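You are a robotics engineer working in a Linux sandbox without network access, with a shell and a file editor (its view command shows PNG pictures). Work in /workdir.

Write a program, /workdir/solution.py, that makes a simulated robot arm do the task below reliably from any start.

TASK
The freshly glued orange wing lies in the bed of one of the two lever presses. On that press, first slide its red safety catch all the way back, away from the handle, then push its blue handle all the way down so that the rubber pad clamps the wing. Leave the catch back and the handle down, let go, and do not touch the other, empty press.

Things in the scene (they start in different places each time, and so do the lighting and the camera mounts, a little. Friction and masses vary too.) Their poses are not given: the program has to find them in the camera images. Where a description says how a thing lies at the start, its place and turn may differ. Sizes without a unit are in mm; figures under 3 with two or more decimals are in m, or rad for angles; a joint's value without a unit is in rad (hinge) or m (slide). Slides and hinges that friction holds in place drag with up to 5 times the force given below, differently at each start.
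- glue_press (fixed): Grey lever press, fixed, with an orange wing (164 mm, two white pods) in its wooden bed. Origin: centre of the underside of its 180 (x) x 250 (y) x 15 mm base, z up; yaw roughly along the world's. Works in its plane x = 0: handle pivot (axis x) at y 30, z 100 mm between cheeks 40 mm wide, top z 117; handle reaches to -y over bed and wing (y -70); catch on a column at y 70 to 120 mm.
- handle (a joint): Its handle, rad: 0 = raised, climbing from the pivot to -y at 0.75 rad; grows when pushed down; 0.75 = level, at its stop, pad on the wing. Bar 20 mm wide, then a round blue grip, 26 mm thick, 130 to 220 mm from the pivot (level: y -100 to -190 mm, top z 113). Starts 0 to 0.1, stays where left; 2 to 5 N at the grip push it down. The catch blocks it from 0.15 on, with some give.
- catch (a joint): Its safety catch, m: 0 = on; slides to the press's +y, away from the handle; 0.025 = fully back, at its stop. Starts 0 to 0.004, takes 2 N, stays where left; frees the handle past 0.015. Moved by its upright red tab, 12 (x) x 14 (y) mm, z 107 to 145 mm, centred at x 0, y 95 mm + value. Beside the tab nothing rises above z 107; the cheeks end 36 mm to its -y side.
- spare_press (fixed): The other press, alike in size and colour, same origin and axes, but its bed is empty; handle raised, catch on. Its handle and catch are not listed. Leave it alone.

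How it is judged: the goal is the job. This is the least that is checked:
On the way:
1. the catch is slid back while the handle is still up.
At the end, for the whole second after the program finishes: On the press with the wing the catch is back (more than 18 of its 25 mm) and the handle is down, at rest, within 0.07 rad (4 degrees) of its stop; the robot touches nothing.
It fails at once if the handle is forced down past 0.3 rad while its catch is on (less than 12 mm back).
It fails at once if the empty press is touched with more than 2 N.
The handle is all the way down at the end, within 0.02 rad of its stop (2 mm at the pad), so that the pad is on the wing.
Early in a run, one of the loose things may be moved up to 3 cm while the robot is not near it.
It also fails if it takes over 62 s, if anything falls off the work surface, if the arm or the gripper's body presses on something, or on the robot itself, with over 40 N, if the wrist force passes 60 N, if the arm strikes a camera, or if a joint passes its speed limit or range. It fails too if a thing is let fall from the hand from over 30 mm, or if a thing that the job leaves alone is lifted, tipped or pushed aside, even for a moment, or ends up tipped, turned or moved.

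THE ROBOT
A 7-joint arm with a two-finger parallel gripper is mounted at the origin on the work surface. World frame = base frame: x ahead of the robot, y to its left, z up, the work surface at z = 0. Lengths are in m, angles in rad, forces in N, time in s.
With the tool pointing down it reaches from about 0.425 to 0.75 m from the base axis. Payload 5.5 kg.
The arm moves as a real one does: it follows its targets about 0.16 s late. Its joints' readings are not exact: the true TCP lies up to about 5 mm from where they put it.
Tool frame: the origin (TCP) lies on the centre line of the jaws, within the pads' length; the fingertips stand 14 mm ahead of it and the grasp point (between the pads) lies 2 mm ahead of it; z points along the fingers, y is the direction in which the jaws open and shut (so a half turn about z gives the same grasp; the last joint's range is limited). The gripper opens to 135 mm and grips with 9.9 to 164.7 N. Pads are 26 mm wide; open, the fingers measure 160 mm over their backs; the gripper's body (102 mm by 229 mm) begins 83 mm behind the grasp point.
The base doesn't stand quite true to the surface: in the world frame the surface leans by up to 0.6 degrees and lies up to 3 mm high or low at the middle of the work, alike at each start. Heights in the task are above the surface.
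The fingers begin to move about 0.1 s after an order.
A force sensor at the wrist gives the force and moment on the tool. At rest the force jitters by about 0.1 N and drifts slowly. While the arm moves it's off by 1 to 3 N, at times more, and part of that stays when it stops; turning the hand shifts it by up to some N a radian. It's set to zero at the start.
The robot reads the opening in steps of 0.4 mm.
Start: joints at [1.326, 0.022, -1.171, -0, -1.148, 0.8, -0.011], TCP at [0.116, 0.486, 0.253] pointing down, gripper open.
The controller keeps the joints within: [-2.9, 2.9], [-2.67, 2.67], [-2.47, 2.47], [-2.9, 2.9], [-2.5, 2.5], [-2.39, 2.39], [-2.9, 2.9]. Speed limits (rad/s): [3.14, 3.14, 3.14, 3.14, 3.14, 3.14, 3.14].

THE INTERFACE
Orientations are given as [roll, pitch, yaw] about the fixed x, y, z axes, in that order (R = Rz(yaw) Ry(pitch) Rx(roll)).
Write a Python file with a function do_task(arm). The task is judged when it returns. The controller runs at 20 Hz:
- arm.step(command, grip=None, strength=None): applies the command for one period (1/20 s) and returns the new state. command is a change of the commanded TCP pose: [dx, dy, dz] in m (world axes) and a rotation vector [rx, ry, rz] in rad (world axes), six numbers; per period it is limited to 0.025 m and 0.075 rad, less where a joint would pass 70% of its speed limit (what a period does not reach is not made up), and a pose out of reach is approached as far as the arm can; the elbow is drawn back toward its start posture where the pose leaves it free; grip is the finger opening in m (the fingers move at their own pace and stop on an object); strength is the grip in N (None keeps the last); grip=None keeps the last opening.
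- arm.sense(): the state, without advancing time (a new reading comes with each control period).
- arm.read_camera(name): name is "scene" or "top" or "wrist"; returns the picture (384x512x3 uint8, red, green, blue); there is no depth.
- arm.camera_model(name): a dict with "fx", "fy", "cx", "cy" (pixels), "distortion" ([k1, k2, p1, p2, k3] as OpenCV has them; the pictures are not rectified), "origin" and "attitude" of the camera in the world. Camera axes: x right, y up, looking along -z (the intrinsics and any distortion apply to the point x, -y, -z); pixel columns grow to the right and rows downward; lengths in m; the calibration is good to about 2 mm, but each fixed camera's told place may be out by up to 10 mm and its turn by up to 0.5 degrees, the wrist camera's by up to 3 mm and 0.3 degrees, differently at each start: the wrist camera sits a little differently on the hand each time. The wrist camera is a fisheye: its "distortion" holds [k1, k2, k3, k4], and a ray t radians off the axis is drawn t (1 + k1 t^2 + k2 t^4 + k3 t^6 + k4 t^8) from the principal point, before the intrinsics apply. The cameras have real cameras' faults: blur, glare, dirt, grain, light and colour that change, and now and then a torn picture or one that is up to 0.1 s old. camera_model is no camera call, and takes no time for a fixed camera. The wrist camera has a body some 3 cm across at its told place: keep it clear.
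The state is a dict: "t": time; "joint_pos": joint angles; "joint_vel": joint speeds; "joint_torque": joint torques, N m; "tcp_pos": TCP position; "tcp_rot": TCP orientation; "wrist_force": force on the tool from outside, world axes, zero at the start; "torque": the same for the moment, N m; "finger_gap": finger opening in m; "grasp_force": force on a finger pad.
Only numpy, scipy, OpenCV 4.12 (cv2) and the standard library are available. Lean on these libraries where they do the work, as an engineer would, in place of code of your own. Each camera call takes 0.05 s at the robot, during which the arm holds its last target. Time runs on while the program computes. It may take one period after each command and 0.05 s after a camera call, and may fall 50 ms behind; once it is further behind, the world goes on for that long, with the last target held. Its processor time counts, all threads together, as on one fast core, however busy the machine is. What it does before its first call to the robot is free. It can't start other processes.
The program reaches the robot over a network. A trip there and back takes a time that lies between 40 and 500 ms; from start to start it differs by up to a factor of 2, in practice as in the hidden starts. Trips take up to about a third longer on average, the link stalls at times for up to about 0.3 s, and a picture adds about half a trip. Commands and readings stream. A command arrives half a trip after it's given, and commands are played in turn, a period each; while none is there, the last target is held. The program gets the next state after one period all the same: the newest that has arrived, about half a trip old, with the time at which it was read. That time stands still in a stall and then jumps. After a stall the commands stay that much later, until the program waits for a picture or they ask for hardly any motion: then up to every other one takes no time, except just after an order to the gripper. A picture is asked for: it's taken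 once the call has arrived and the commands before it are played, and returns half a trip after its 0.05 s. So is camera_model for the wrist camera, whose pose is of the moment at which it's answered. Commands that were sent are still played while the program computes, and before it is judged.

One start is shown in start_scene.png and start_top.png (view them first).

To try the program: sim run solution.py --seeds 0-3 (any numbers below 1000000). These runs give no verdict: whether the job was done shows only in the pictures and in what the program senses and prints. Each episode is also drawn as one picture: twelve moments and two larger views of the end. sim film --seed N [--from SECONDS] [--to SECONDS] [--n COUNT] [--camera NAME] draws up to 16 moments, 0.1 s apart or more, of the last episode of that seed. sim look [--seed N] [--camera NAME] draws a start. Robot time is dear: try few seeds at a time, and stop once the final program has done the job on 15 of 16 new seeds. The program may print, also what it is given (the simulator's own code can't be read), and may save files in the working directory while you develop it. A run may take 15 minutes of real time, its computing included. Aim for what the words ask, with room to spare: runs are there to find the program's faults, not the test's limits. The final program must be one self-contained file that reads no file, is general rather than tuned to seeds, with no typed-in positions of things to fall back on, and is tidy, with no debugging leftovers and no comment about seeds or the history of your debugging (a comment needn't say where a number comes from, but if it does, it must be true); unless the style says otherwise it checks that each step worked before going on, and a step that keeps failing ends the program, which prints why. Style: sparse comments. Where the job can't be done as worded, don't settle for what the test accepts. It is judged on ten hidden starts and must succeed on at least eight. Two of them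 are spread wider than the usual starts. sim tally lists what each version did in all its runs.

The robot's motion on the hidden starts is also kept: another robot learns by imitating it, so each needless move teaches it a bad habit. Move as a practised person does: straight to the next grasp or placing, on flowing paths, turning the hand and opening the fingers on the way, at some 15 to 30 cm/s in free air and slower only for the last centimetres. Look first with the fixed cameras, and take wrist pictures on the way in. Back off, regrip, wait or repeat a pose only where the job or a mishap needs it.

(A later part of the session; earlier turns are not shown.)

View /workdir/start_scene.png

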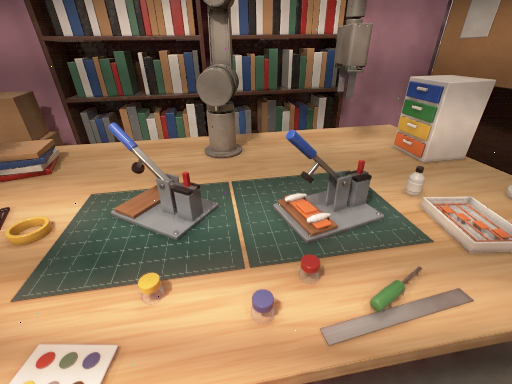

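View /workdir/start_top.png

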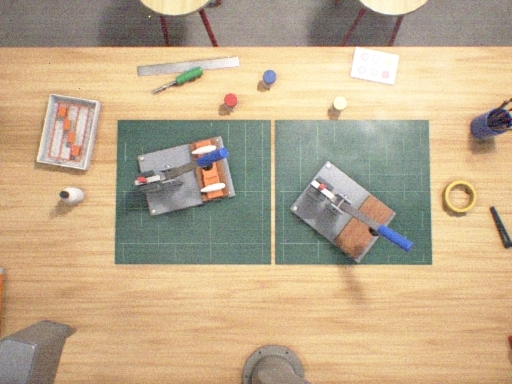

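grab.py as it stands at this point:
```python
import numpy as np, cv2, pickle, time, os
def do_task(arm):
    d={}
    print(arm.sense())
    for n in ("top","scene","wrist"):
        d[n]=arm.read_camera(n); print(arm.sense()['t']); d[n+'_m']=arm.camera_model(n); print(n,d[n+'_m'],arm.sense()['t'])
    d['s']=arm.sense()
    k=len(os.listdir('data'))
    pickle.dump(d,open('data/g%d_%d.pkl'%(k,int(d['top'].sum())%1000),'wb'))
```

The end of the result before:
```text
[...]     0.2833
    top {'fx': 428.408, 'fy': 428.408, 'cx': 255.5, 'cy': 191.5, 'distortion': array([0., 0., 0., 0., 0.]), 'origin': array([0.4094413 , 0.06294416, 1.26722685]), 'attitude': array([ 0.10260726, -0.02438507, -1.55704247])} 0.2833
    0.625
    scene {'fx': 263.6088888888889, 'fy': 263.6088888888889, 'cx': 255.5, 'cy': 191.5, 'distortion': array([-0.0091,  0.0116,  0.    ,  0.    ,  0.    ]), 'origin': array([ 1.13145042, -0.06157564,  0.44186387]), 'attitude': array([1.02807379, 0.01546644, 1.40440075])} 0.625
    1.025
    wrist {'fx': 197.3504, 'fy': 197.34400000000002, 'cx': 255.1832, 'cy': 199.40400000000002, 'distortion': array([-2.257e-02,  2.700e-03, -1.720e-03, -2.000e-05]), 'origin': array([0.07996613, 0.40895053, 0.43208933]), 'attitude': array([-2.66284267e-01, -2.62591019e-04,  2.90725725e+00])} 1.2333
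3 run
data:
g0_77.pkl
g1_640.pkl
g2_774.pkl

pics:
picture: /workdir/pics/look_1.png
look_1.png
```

```bash
cd /workdir; for s in 6 7 8 9 10 11 12 13 14 15 16; do sim look --seed $s --camera top; done; python -c "
import cv2,numpy as np,pickle,glob
ims=[cv2.imread('pics/look_%d.png'%i) for i in range(1,13)]
print(ims[0].shape)
ims=[cv2.resize(i,(512,384)) for i in ims]
cv2.imwrite('m.png',np.vstack([np.hstack(ims[i:i+3]) for i in range(0,12,3)]))
r=[]
for f in sorted(glob.glob('data/g*')):
    d=pickle.load(open(f,'rb'))
    r.append(np.hstack([cv2.resize(d['top'][100:290,90:450],None,fx=2.6,fy=2.6,interpolation=cv2.INTER_CUBIC),cv2.resize(d['scene'][90:280,70:430],None,fx=2.6,fy=2.6,interpolation=cv2.INTER_CUBIC)])[...,::-1])
cv2.imwrite('m2.png',np.vstack(r))
"
```

View /workdir/m.png

View /workdir/m2.png

```text
picture: /workdir/pics/look_2.png
picture: /workdir/pics/look_3.png
picture: /workdir/pics/look_4.png
picture: /workdir/pics/look_5.png
picture: /workdir/pics/look_6.png
picture: /workdir/pics/look_7.png
picture: /workdir/pics/look_8.png
picture: /workdir/pics/look_9.png
picture: /workdir/pics/look_10.png
picture: /workdir/pics/look_11.png
picture: /workdir/pics/look_12.png
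(384, 512, 3)
```

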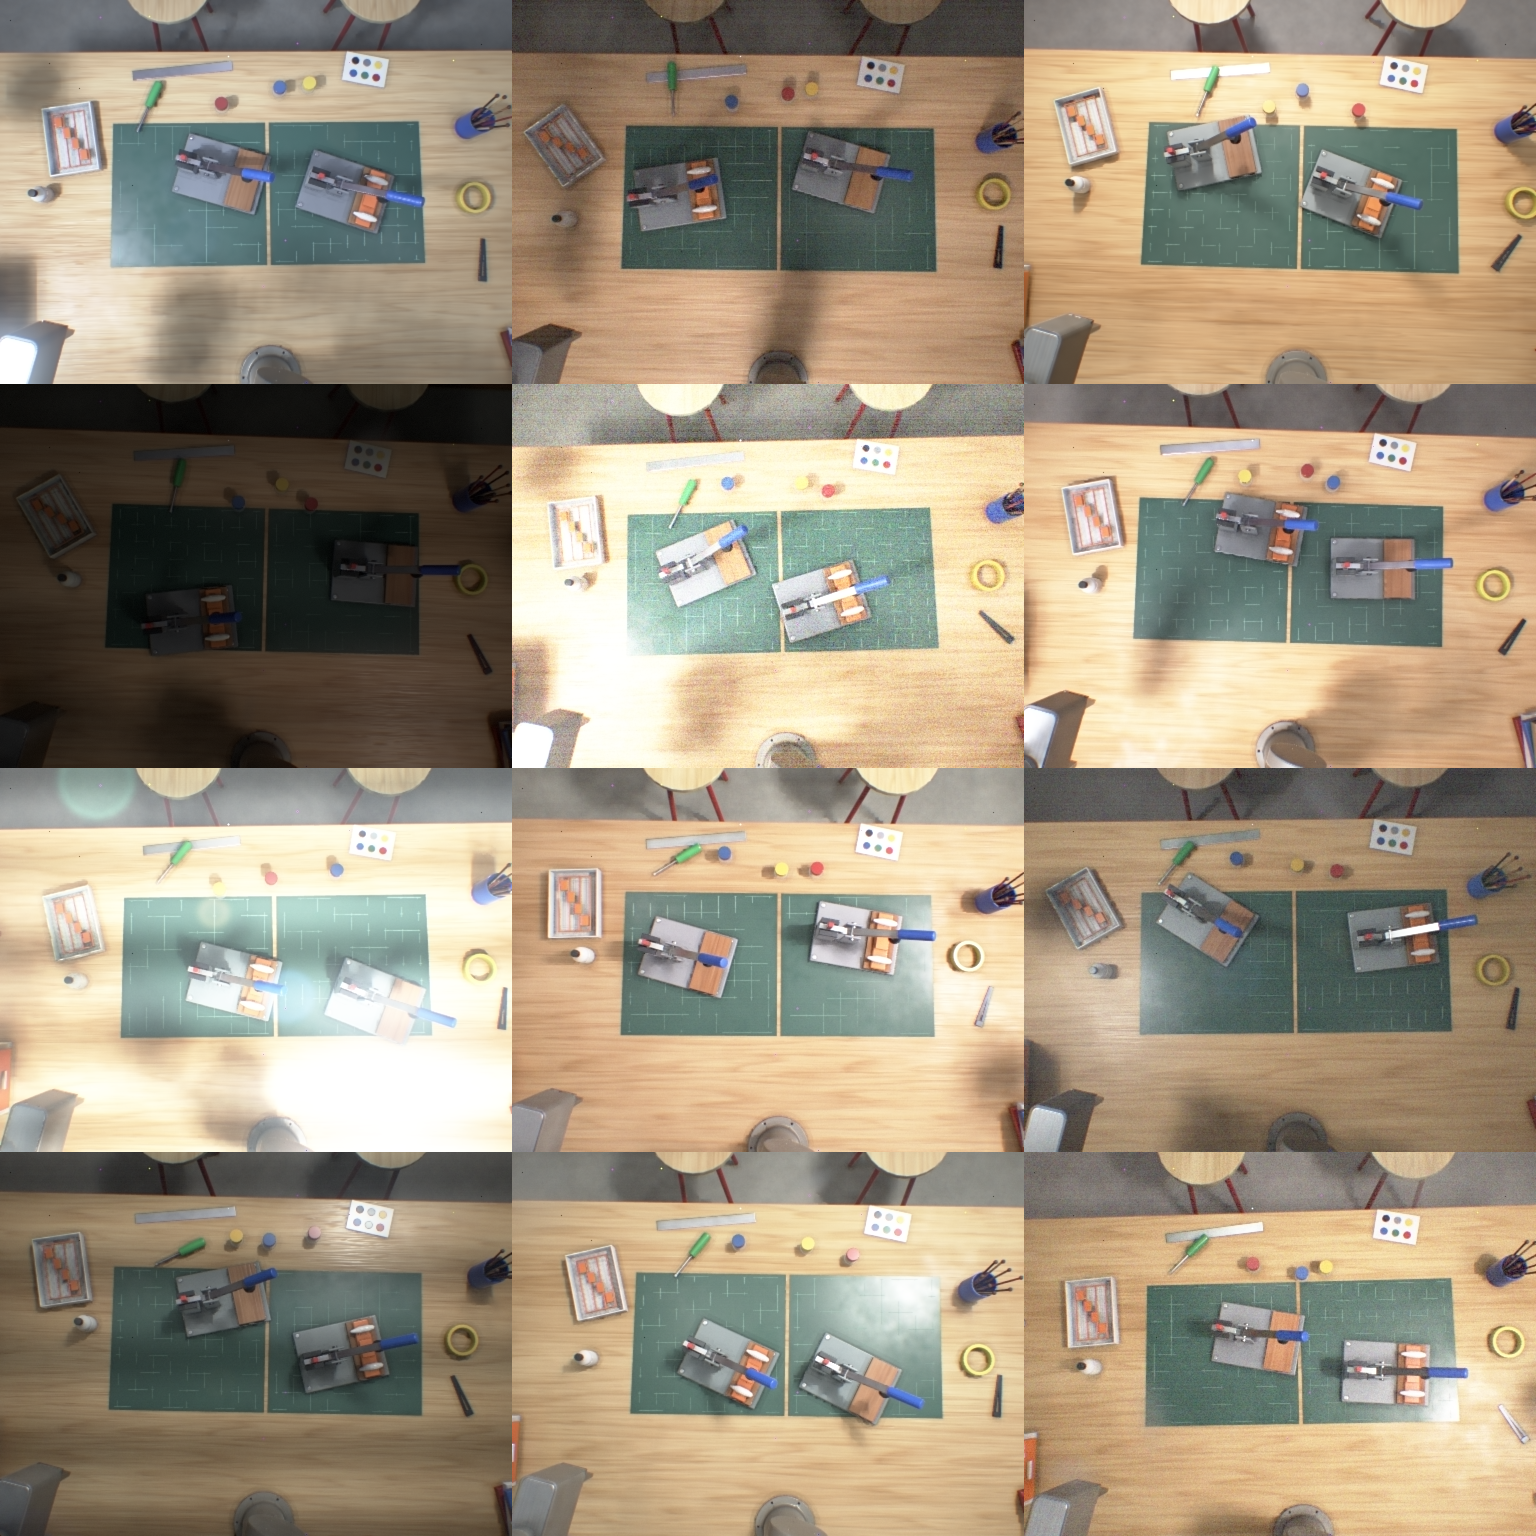

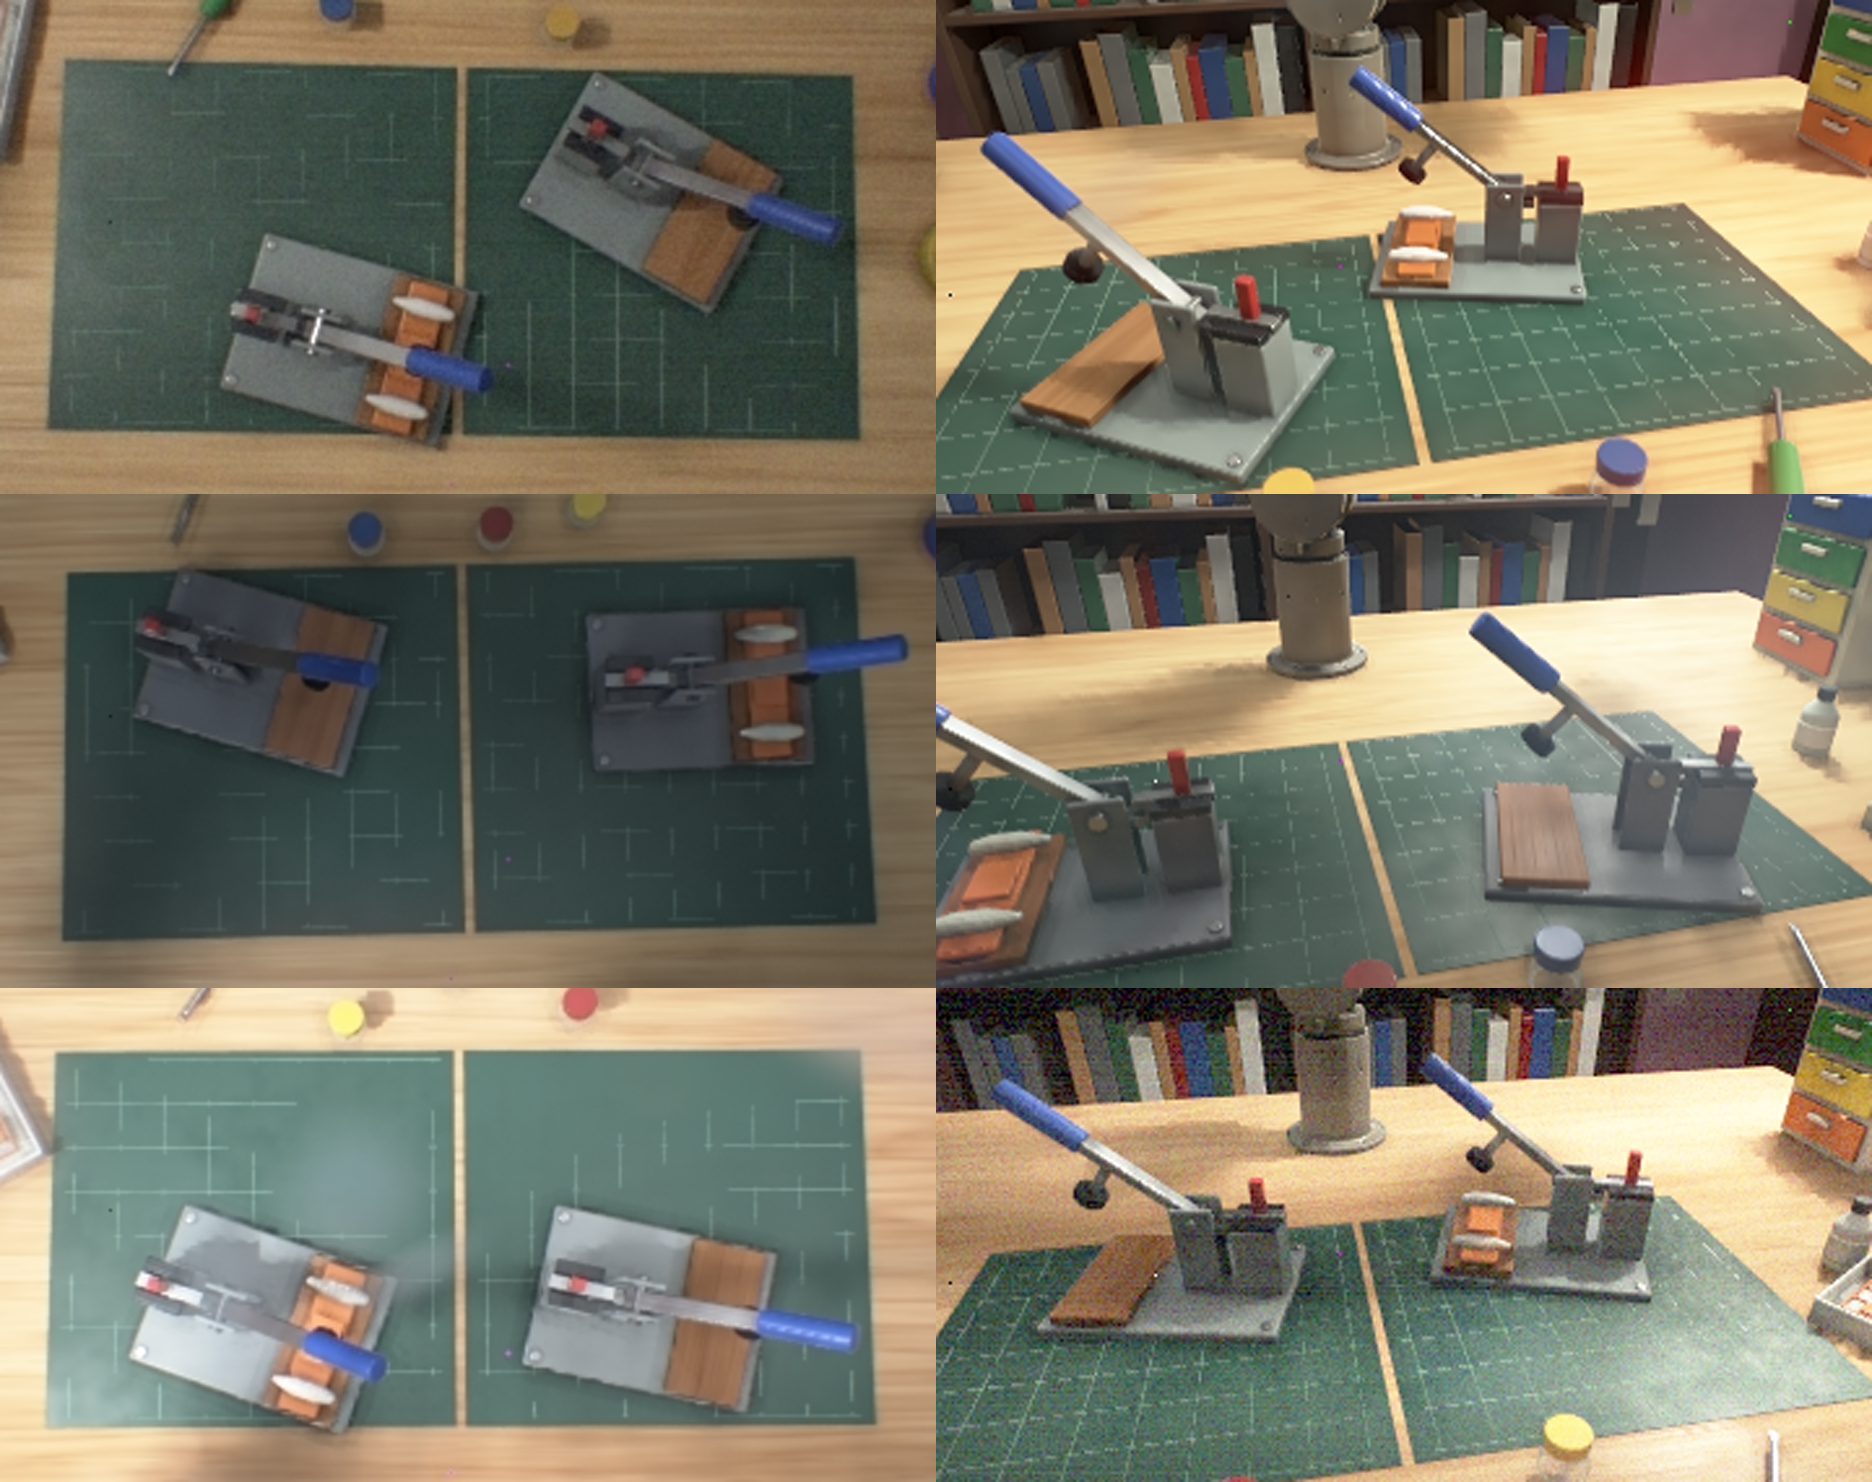

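```bash
cd /workdir; sed -i 's/print(arm.sense())/pass/; s/; print(arm.sense()\[.t.\])//; s/; print(n,.*$//' grab.py; for s in 8 9 11; do sim run grab.py --seeds $s | head -1; done
cat > p1.py <<'E'
import numpy as np, cv2
from scipy.spatial.transform import Rotation as Rot
from scipy import ndimage
class View:
    def __init__(s,img,m):
        s.img=img; s.m=m; s.o=np.array(m['origin']); s.R=Rot.from_euler('xyz',m['attitude']).as_matrix()@np.diag([1,-1,-1.])
        s.K=np.array([[m['fx'],0,m['cx']],[0,m['fy'],m['cy']],[0,0,1]]); s.d=np.array(m['distortion'],float)
    def project(s,P):
        c=((P.reshape(-1,3)-s.o)@s.R).reshape(-1,1,3)
        f=cv2.fisheye.projectPoints if len(s.d)==4 else cv2.projectPoints
        return f(c,np.zeros(3),np.zeros(3),s.K,s.d)[0].reshape(P.shape[:-1]+(2,))
if __name__=='__main__':
    import pickle,glob
    rows=[]
    for f in sorted(glob.glob('data/g*')):
        d=pickle.load(open(f,'rb')); row=[]
        for n in('top','scene'):
            im=cv2.GaussianBlur(d[n].astype('f4'),(0,0),1.)[80:310,50:470]
            r,g,b=cv2.split(np.log(im+10))
            row+=[d[n][80:310,50:470,::-1],np.clip(np.dstack([(b-np.maximum(r,g)),g-(r+b)/2,(r-g)-1.5*abs(g-b)])*600+30,0,255).astype('u1')]
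        rows.append(np.hstack(row))
    cv2.imwrite('m.png',np.vstack(rows))
E
python p1.py
```

View /workdir/m.png

```text
seed 8: ran (2.37 s)
seed 9: ran (2.37 s)
seed 11: ran (2.25 s)
```

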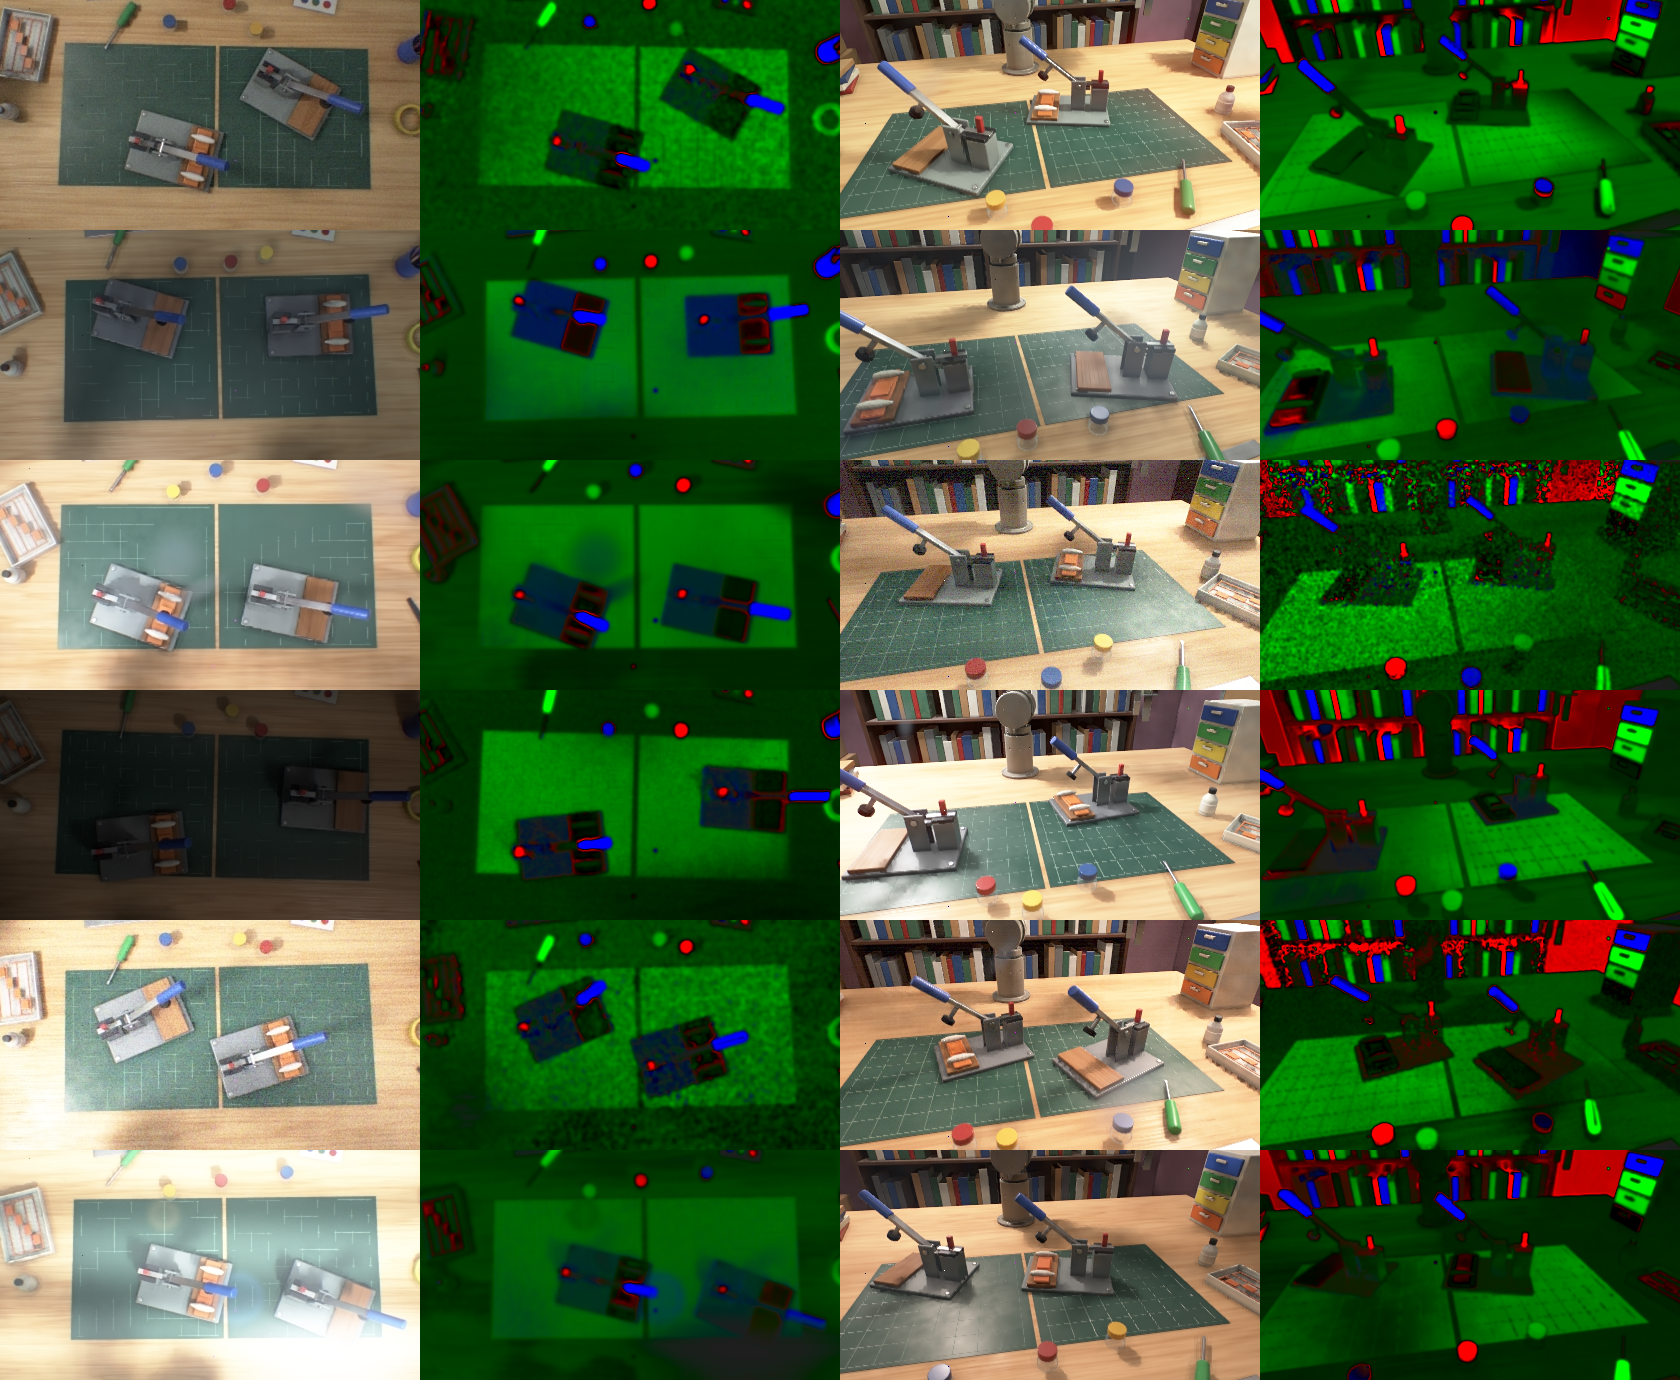

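```bash
cd /workdir; cat > p1.py <<'E'
import numpy as np, cv2
from scipy.spatial.transform import Rotation as Rot
from scipy import ndimage
cv2.setNumThreads(1)
PIVOT=np.array([0,.03,.1]); RAISED=.75
def on_handle(r,el,up=0.):
    return PIVOT+np.array([0,-r*np.cos(el)+up*np.sin(el),r*np.sin(el)+up*np.cos(el)])
class View:
    def __init__(s,img,m):
        K=np.array([[m['fx'],0,m['cx']],[0,m['fy'],m['cy']],[0,0,1]]); d=np.array(m['distortion'],float)
        if len(d)==4:
            s.K=np.array([[m['fx'],0,280],[0,m['fy'],240],[0,0,1]])
            img=cv2.fisheye.undistortImage(img,K,d,Knew=s.K,new_size=(560,480))
        else:
            s.K=K; img=cv2.undistort(img,K,d)
        s.img=img
        s.o=np.array(m['origin']); R=Rot.from_euler('xyz',m['attitude']).as_matrix()@np.diag([1,-1,-1.])
        s.P=s.K@R.T@np.c_[np.eye(3),-s.o]
        s.log=np.log(cv2.GaussianBlur(img.astype('f4'),(0,0),.9)+10)
        s.chroma=s.log[...,[0,2]]-s.log[...,[1]]
    def project(s,P):
        h=P@s.P[:,:3].T+s.P[:,3]
        return h[...,:2]/h[...,2:]
GREY,MAT,WOOD,BLUE,RED=(0,0),(-.3,-.1),(.4,-.35),(-.35,.55),(.7,0)
def template():
    T=[]
    for sx in(-1,1):
        T+=[(sx*.075,y,.015,*GREY,1) for y in(-.02,.02,.065,.11)]
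        T+=[(sx*.045,y,.015,*GREY,1) for y in(-.02,.11)]
        T+=[(sx*.11,y,0,*MAT,.5) for y in(-.09,-.05,.02,.1)]
        T+=[(sx*.06,y,0,*MAT,.5) for y in(-.145,.145)]
        T+=[(sx*x,y,.025,*WOOD,1) for x in(.028,.075) for y in(-.095,-.045)]
    T+=[(*on_handle(r,.7),*BLUE,2) for r in(.14,.163,.187,.21)]
    T+=[(0,.097,.136,*RED,3)]
    return np.array(T)
def scores(v,lo,shape,cell,yaws):
    T=template(); w=T[:,5]/T[:,5].sum(); c=T[:,3:5]-w@T[:,3:5]; c/=np.sqrt(w@(c**2).sum(1))
    pad=int(.17/cell); ny,nx=shape
    planes={}
    for z in set(T[:,2]):
        H=v.P@np.array([[cell,0,lo[0]-pad*cell],[0,cell,lo[1]-pad*cell],[0,0,z],[0,0,1]])
        planes[z]=cv2.warpPerspective(v.chroma,H,(nx+2*pad,ny+2*pad),flags=cv2.INTER_LINEAR|cv2.WARP_INVERSE_MAP)
    terms=[(wi*np.dstack([planes[z],(planes[z]**2).sum(2),planes[z]@ci])).astype('f4') for z,ci,wi in zip(T[:,2],c,w)]
    out=[]
    for a in yaws:
        ij=np.rint(Rot.from_euler('z',a).apply(T[:,:3])[:,:2]/cell).astype(int)+pad
        S=np.zeros((ny,nx,4),'f4')
        for t,(i,j) in zip(terms,ij): S+=t[j:j+ny,i:i+nx]
        out.append(S[...,3]/np.sqrt(S[...,2]-S[...,0]**2-S[...,1]**2+.02**2))
    return np.array(out)
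def coarse(views,verbose=False):
    yaws=np.radians(np.arange(-60,61,4.)); lo=np.array([.28,-.45]); cell=.006; shape=(150,85)
    S=[scores(v,lo,shape,cell,yaws) for v in views]
    J=sum(ndimage.maximum_filter(s,(3,5,5)) for s in S)/len(S)
    res=[]
    for k in range(3):
        a,j,i=np.unravel_index(J.argmax(),J.shape); est=[]
        for s in S:
            o=np.maximum([a-1,j-2,i-2],0); sub=s[o[0]:a+2,o[1]:j+3,o[2]:i+3]
            q=o+np.unravel_index(sub.argmax(),sub.shape)
            est.append([lo[0]+q[2]*cell,lo[1]+q[1]*cell,yaws[q[0]],sub.max()])
        if verbose: print('  ',round(J.max(),2),np.round(est,3).tolist())
        res.append(np.mean(est,0)[:3])
        J[:,max(j-28,0):j+28,max(i-28,0):i+28]=-1
    return res[:2]
if __name__=='__main__':
    import pickle,glob,time
    for f in sorted(glob.glob('data/g*')):
        d=pickle.load(open(f,'rb')); t=time.process_time()
        coarse([View(d[n],d[n+'_m']) for n in('top','scene')],True); print(f,time.process_time()-t)
E
python p1.py
```

```text
   0.94 [[0.592, -0.216, -0.559, 0.938], [0.586, -0.216, -0.489, 0.934]]
   0.93 [[0.424, 0.12, -0.279, 0.954], [0.43, 0.12, -0.209, 0.913]]
   0.59 [[0.646, -0.396, 0.559, 0.599], [0.622, -0.42, 0.489, 0.574]]
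data/g0_77.pkl 0.22679299500000005
   0.96 [[0.574, -0.252, 0.0, 0.981], [0.592, -0.264, -0.14, 0.942]]
   0.88 [[0.604, 0.246, -0.279, 0.837], [0.61, 0.228, -0.279, 0.928]]
   0.53 [[0.772, -0.108, 0.349, 0.679], [0.748, -0.114, 0.489, 0.388]]
data/g1_640.pkl 0.11771798
   0.97 [[0.448, -0.204, -0.209, 0.99], [0.424, -0.21, -0.209, 0.954]]
   0.92 [[0.436, 0.216, -0.349, 0.953], [0.43, 0.21, -0.489, 0.896]]
   0.51 [[0.766, -0.132, 0.489, 0.529], [0.748, -0.108, 0.559, 0.494]]
data/g2_774.pkl 0.11929199200000018
   0.94 [[0.394, 0.204, 0.14, 0.96], [0.418, 0.204, 0.209, 0.916]]
   0.89 [[0.544, -0.324, -0.07, 0.955], [0.544, -0.318, -0.14, 0.826]]
   0.55 [[0.724, -0.408, 0.07, 0.54], [0.736, -0.39, 0.14, 0.556]]
data/g3_957.pkl 0.1176329599999999
   0.94 [[0.466, -0.114, 0.279, 0.973], [0.46, -0.114, 0.349, 0.916]]
   0.93 [[0.586, 0.216, 0.349, 0.923], [0.562, 0.228, 0.419, 0.944]]
   0.55 [[0.706, -0.45, -0.419, 0.631], [0.694, -0.432, -0.559, 0.468]]
data/g4_797.pkl 0.1206478430000002
   0.95 [[0.466, 0.12, -0.279, 0.973], [0.478, 0.114, -0.14, 0.932]]
   0.93 [[0.4, -0.288, -0.349, 0.915], [0.4, -0.3, -0.349, 0.942]]
   0.6 [[0.304, 0.048, 1.047, 0.461], [0.304, 0.066, 0.908, 0.746]]
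data/g5_164.pkl 0.12568102599999986
```

```bash
cd /workdir; sed '/^if __name__/,$d' p1.py > ex1.py; cat >> ex1.py <<'E'
import pickle,os
from scipy.interpolate import CubicSpline
def do_task(arm):
    d={}; log=[]
    for n in ("top","scene"): d[n]=arm.read_camera(n); d[n+'_m']=arm.camera_model(n)
    ps=sorted(coarse([View(d[n],d[n+'_m']) for n in('top','scene')]),key=lambda p:-p[1])
    s=arm.sense(); cur=[s['tcp_pos'].copy(),Rot.from_euler('xyz',s['tcp_rot'])]
    def go(pts,yaw,v=.2):
        P=np.array([cur[0]]+pts); L=np.r_[0,np.cumsum(np.linalg.norm(np.diff(P,axis=0),axis=1))]; sp=CubicSpline(L/L[-1],P)
        n=int(L[-1]/v*20)+8; rv=(Rot.from_euler('xyz',[np.pi,0,yaw-np.pi/2])*cur[1].inv()).as_rotvec(); u0=0
        for k in range(1,n+1):
            u=.5-.5*np.cos(np.pi*k/n); p=sp(u); st=arm.step(np.r_[p-cur[0],rv*(u-u0)],grip=.006); cur[0]=p; u0=u; log.append((p,st))
        cur[1]=Rot.from_rotvec(rv)*cur[1]
    d['w']=[]
    def pic():
        a=arm.sense(); im=arm.read_camera('wrist'); b=arm.sense(); m=arm.camera_model('wrist'); c=arm.sense(); d['w'].append((im,m,a,b,c)); print(cur[0].round(4),[(x['t'],(1e3*(x['tcp_pos']-cur[0])).round(1)) for x in(a,b,c)],c['joint_pos'].round(2),c['wrist_force'].round(1))
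    W=lambda p,q:Rot.from_euler('z',p[2]).apply(q)+[p[0],p[1],0]
    a,b=ps
    go([W(a,[0,.1,.27])],a[2]); pic()
    go([W(a,[0,.06,.19])],a[2]); pic()
    go([W(a,[0,0,.28]),W(a,[0,-.15,.32])],a[2]); pic()
    go([W(b,[0,.12,.31])],b[2]); pic()
    d['log']=log; d['ps']=ps
    pickle.dump(d,open('data/e%d.pkl'%len(os.listdir('data')),'wb'))
E
sim run ex1.py --seeds 0; python -c "
import pickle,cv2,numpy as np,glob
d=pickle.load(open(glob.glob('data/e*')[0],'rb'))
ims=[cv2.resize(w[0][...,::-1],None,fx=1.8,fy=1.8,interpolation=cv2.INTER_CUBIC) for w in d['w']]
cv2.imwrite('m.png',np.vstack([np.hstack(ims[:2]),np.hstack(ims[2:])]))"; ls pics
```

View /workdir/m.png

```text
seed 0: ran (10.93 s, 0.13 s of it while the program computed)
  peaks (forces smoothed over 0.04 s; joint_speed as a share of its limit): {'wrist_N': 1.77, 'joint_speed': 0.23}
  printed:
    [0.4737 0.3044 0.27  ] [(3.1417, array([-28.4,  13.5,  -0.4])), (3.5583, array([-0.6,  0.4,  0.4])), (3.7917, array([0.1, 0.1, 0.6]))] [ 0.56  0.2  -0.96  0.   -1.06  0.92 -0.59] [ 0.7 -0.1 -0.3]
    [0.4574 0.2678 0.19  ] [(4.5833, array([ 9.7, 19.3, 40.8])), (4.9917, array([1.1, 0.9, 1.5])), (5.2167, array([0.6, 0.2, 0.7]))] [ 0.52  0.09 -1.24  0.   -1.1   0.72 -0.63] [ 0.8 -0.5  0.1]
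    [0.372 0.076 0.32 ] [(6.9333, array([16.6, 38.2,  5.1])), (7.3417, array([0. , 1.5, 1.8])), (7.5833, array([-0.1,  0.5,  0.8]))] [ 0.19 -0.25 -1.25  0.   -1.31  0.83 -0.97] [ 1.2 -0.1 -0.2]
    [ 0.4609 -0.0896  0.31  ] [(8.8917, array([-21.4,  40.1,   1.8])), (9.325, array([-0.9,  1.4,  0.1])), (9.5333, array([-0. ,  0.5,  0.4]))] [-0.2  -0.03 -1.09  0.   -1.19  0.89 -1.57] [ 0.   0.1 -0.5]
seed 0 drawn, picture: /workdir/pics/film_7_0.png
1 run
film_7_0.png
look_1.png
look_10.png
look_11.png
look_12.png
look_2.png
look_3.png
look_4.png
look_5.png
look_6.png
look_7.png
look_8.png
look_9.png
```

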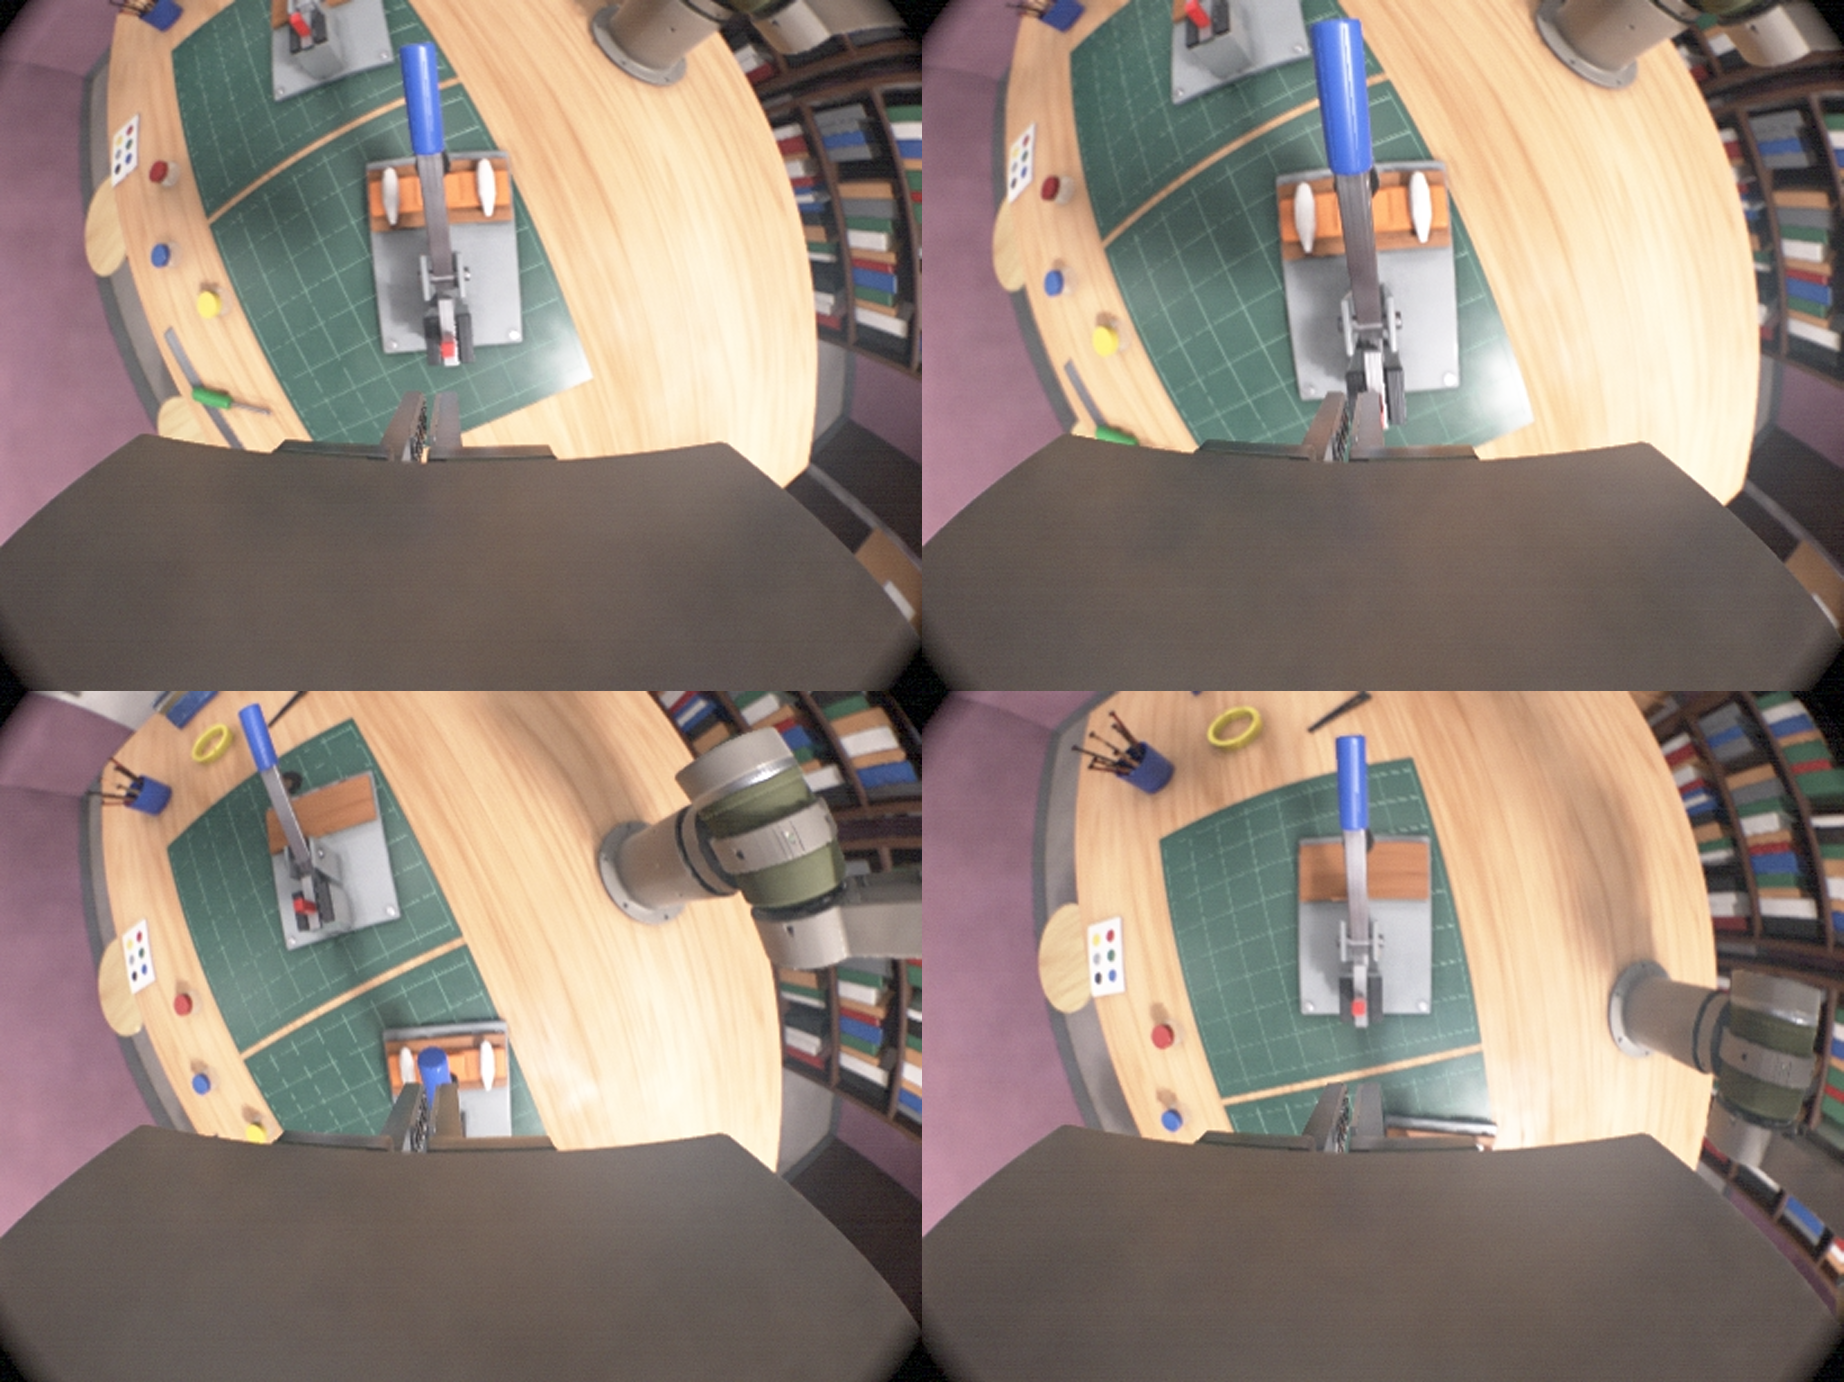

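View /workdir/pics/film_7_0.png

```bash
cd /workdir; cat > t2.py <<'E'
from p1 import *
import pickle,glob
d=pickle.load(open(glob.glob('data/e*')[0],'rb'))
rows=[]
for k,p in((0,d['ps'][0]),(1,d['ps'][0]),(3,d['ps'][1])):
    im,m,a,b,c=d['w'][k]
    R=Rot.from_euler('xyz',c['tcp_rot']); print('mount',R.inv().apply(m['origin']-c['tcp_pos']),(R.inv()*Rot.from_euler('xyz',m['attitude'])).as_euler('xyz'),c['finger_gap'])
    v=View(im,m); yaws=p[2]+np.radians(np.arange(-10,10.1,1)); lo=p[:2]-.03
    S=scores(v,lo,(31,31),.002,yaws); a,j,i=np.unravel_index(S.argmax(),S.shape); q=[lo[0]+i*.002,lo[1]+j*.002,yaws[a]]; print(p,q,S.max())
    row=[]
    for z in(.015,.028,.112):
        c_,s_=np.cos(q[2]),np.sin(q[2])
        H=v.P@np.array([[c_,-s_,q[0]],[s_,c_,q[1]],[0,0,z],[0,0,1]])@np.array([[.0005,0,-.13],[0,.0005,-.15],[0,0,1]])
        o=cv2.warpPerspective(v.img,H,(520,600),flags=cv2.INTER_CUBIC|cv2.WARP_INVERSE_MAP)
        for x in range(20,520,40):
            for y in range(20,600,40): cv2.circle(o,(x,y),1,(255,255,0),-1)
        cv2.circle(o,(260,300),4,(255,255,0))
        row.append(o)
    rows.append(np.hstack(row))
cv2.imwrite('m.png',np.vstack(rows)[...,::-1])
print([round(s['finger_gap'],3) for p,s in d['log'][:50]])
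E
python t2.py
```

View /workdir/m.png

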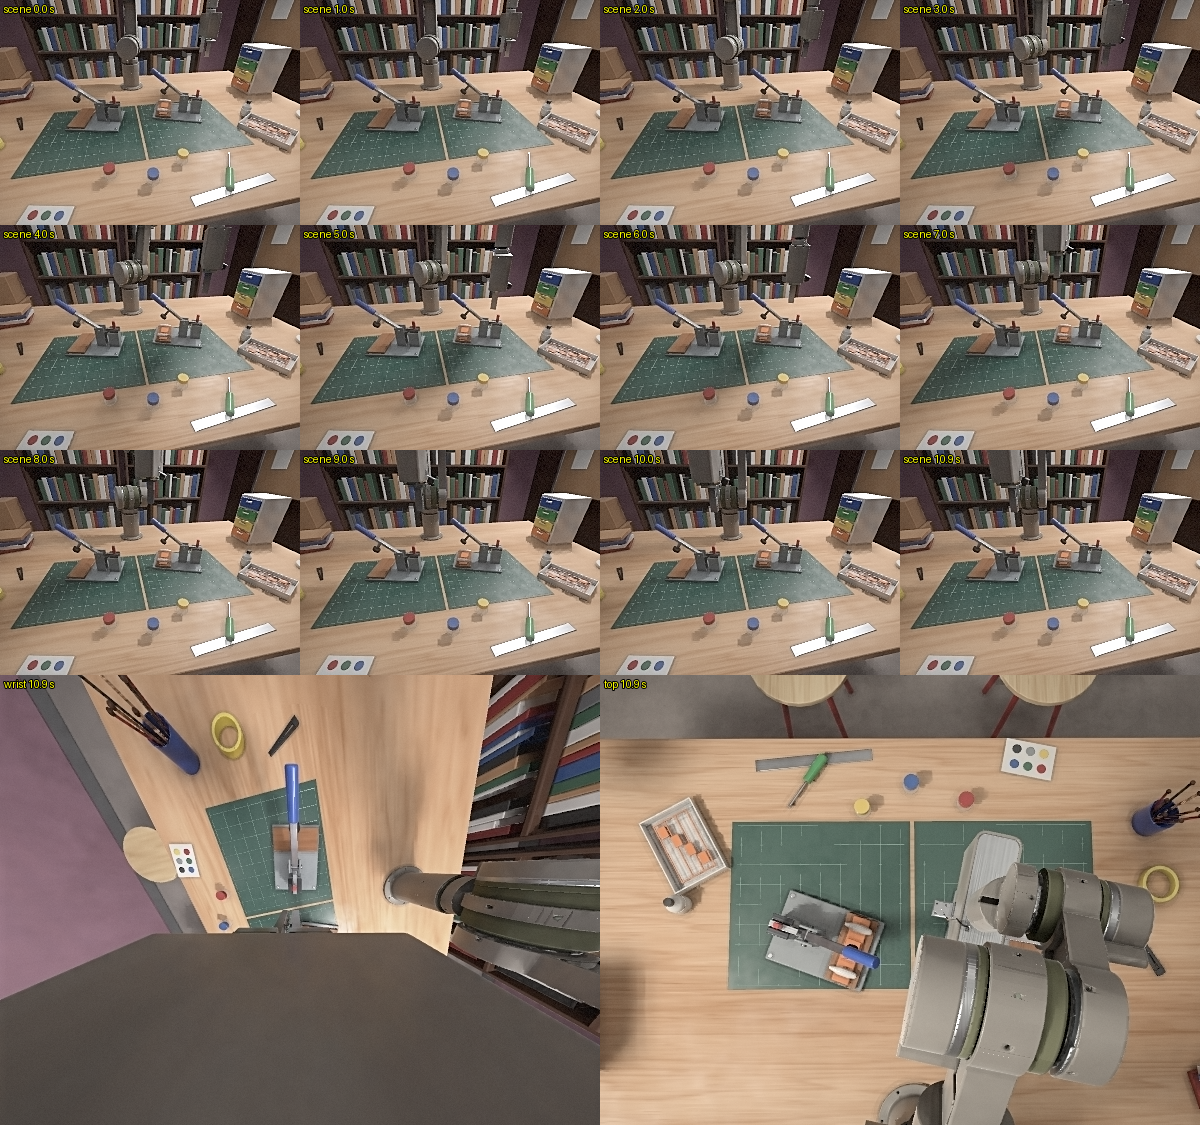

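```text
mount [ 0.08353957  0.01694428 -0.18000946] [2.87399205e+00 1.86759103e-04 1.57135584e+00] 0.005872
[ 0.433       0.213      -0.41887902] [np.float64(0.43500000000000005), np.float64(0.20700000000000002), np.float64(-0.34906585039886595)] 0.9817322
mount [ 0.08354491  0.01694782 -0.18001108] [2.87400228e+00 1.94326755e-04 1.57135160e+00] 0.005872
[ 0.433       0.213      -0.41887902] [np.float64(0.42300000000000004), np.float64(0.20900000000000002), np.float64(-0.33161255787892263)] 0.8651169
mount [ 0.0835407   0.01694069 -0.18001649] [2.87398431e+00 1.64432505e-04 1.57134827e+00] 0.005872
[ 0.436      -0.207      -0.20943951] [np.float64(0.446), np.float64(-0.21300000000000002), np.float64(-0.20943951023931956)] 0.9939738
[0.135, 0.135, 0.135, 0.135, 0.135, 0.135, 0.134, 0.128, 0.12, 0.107, 0.1, 0.09, 0.077, 0.07, 0.06, 0.05, 0.036, 0.025, 0.013, 0.011, 0.008, 0.007, 0.006, 0.006, 0.006, 0.006, 0.006, 0.006, 0.006, 0.006, 0.006, 0.006, 0.006, 0.006, 0.006, 0.006, 0.006, 0.006, 0.006, 0.006, 0.006, 0.006, 0.006, 0.006, 0.006, 0.006, 0.006, 0.006, 0.006, 0.006]
```

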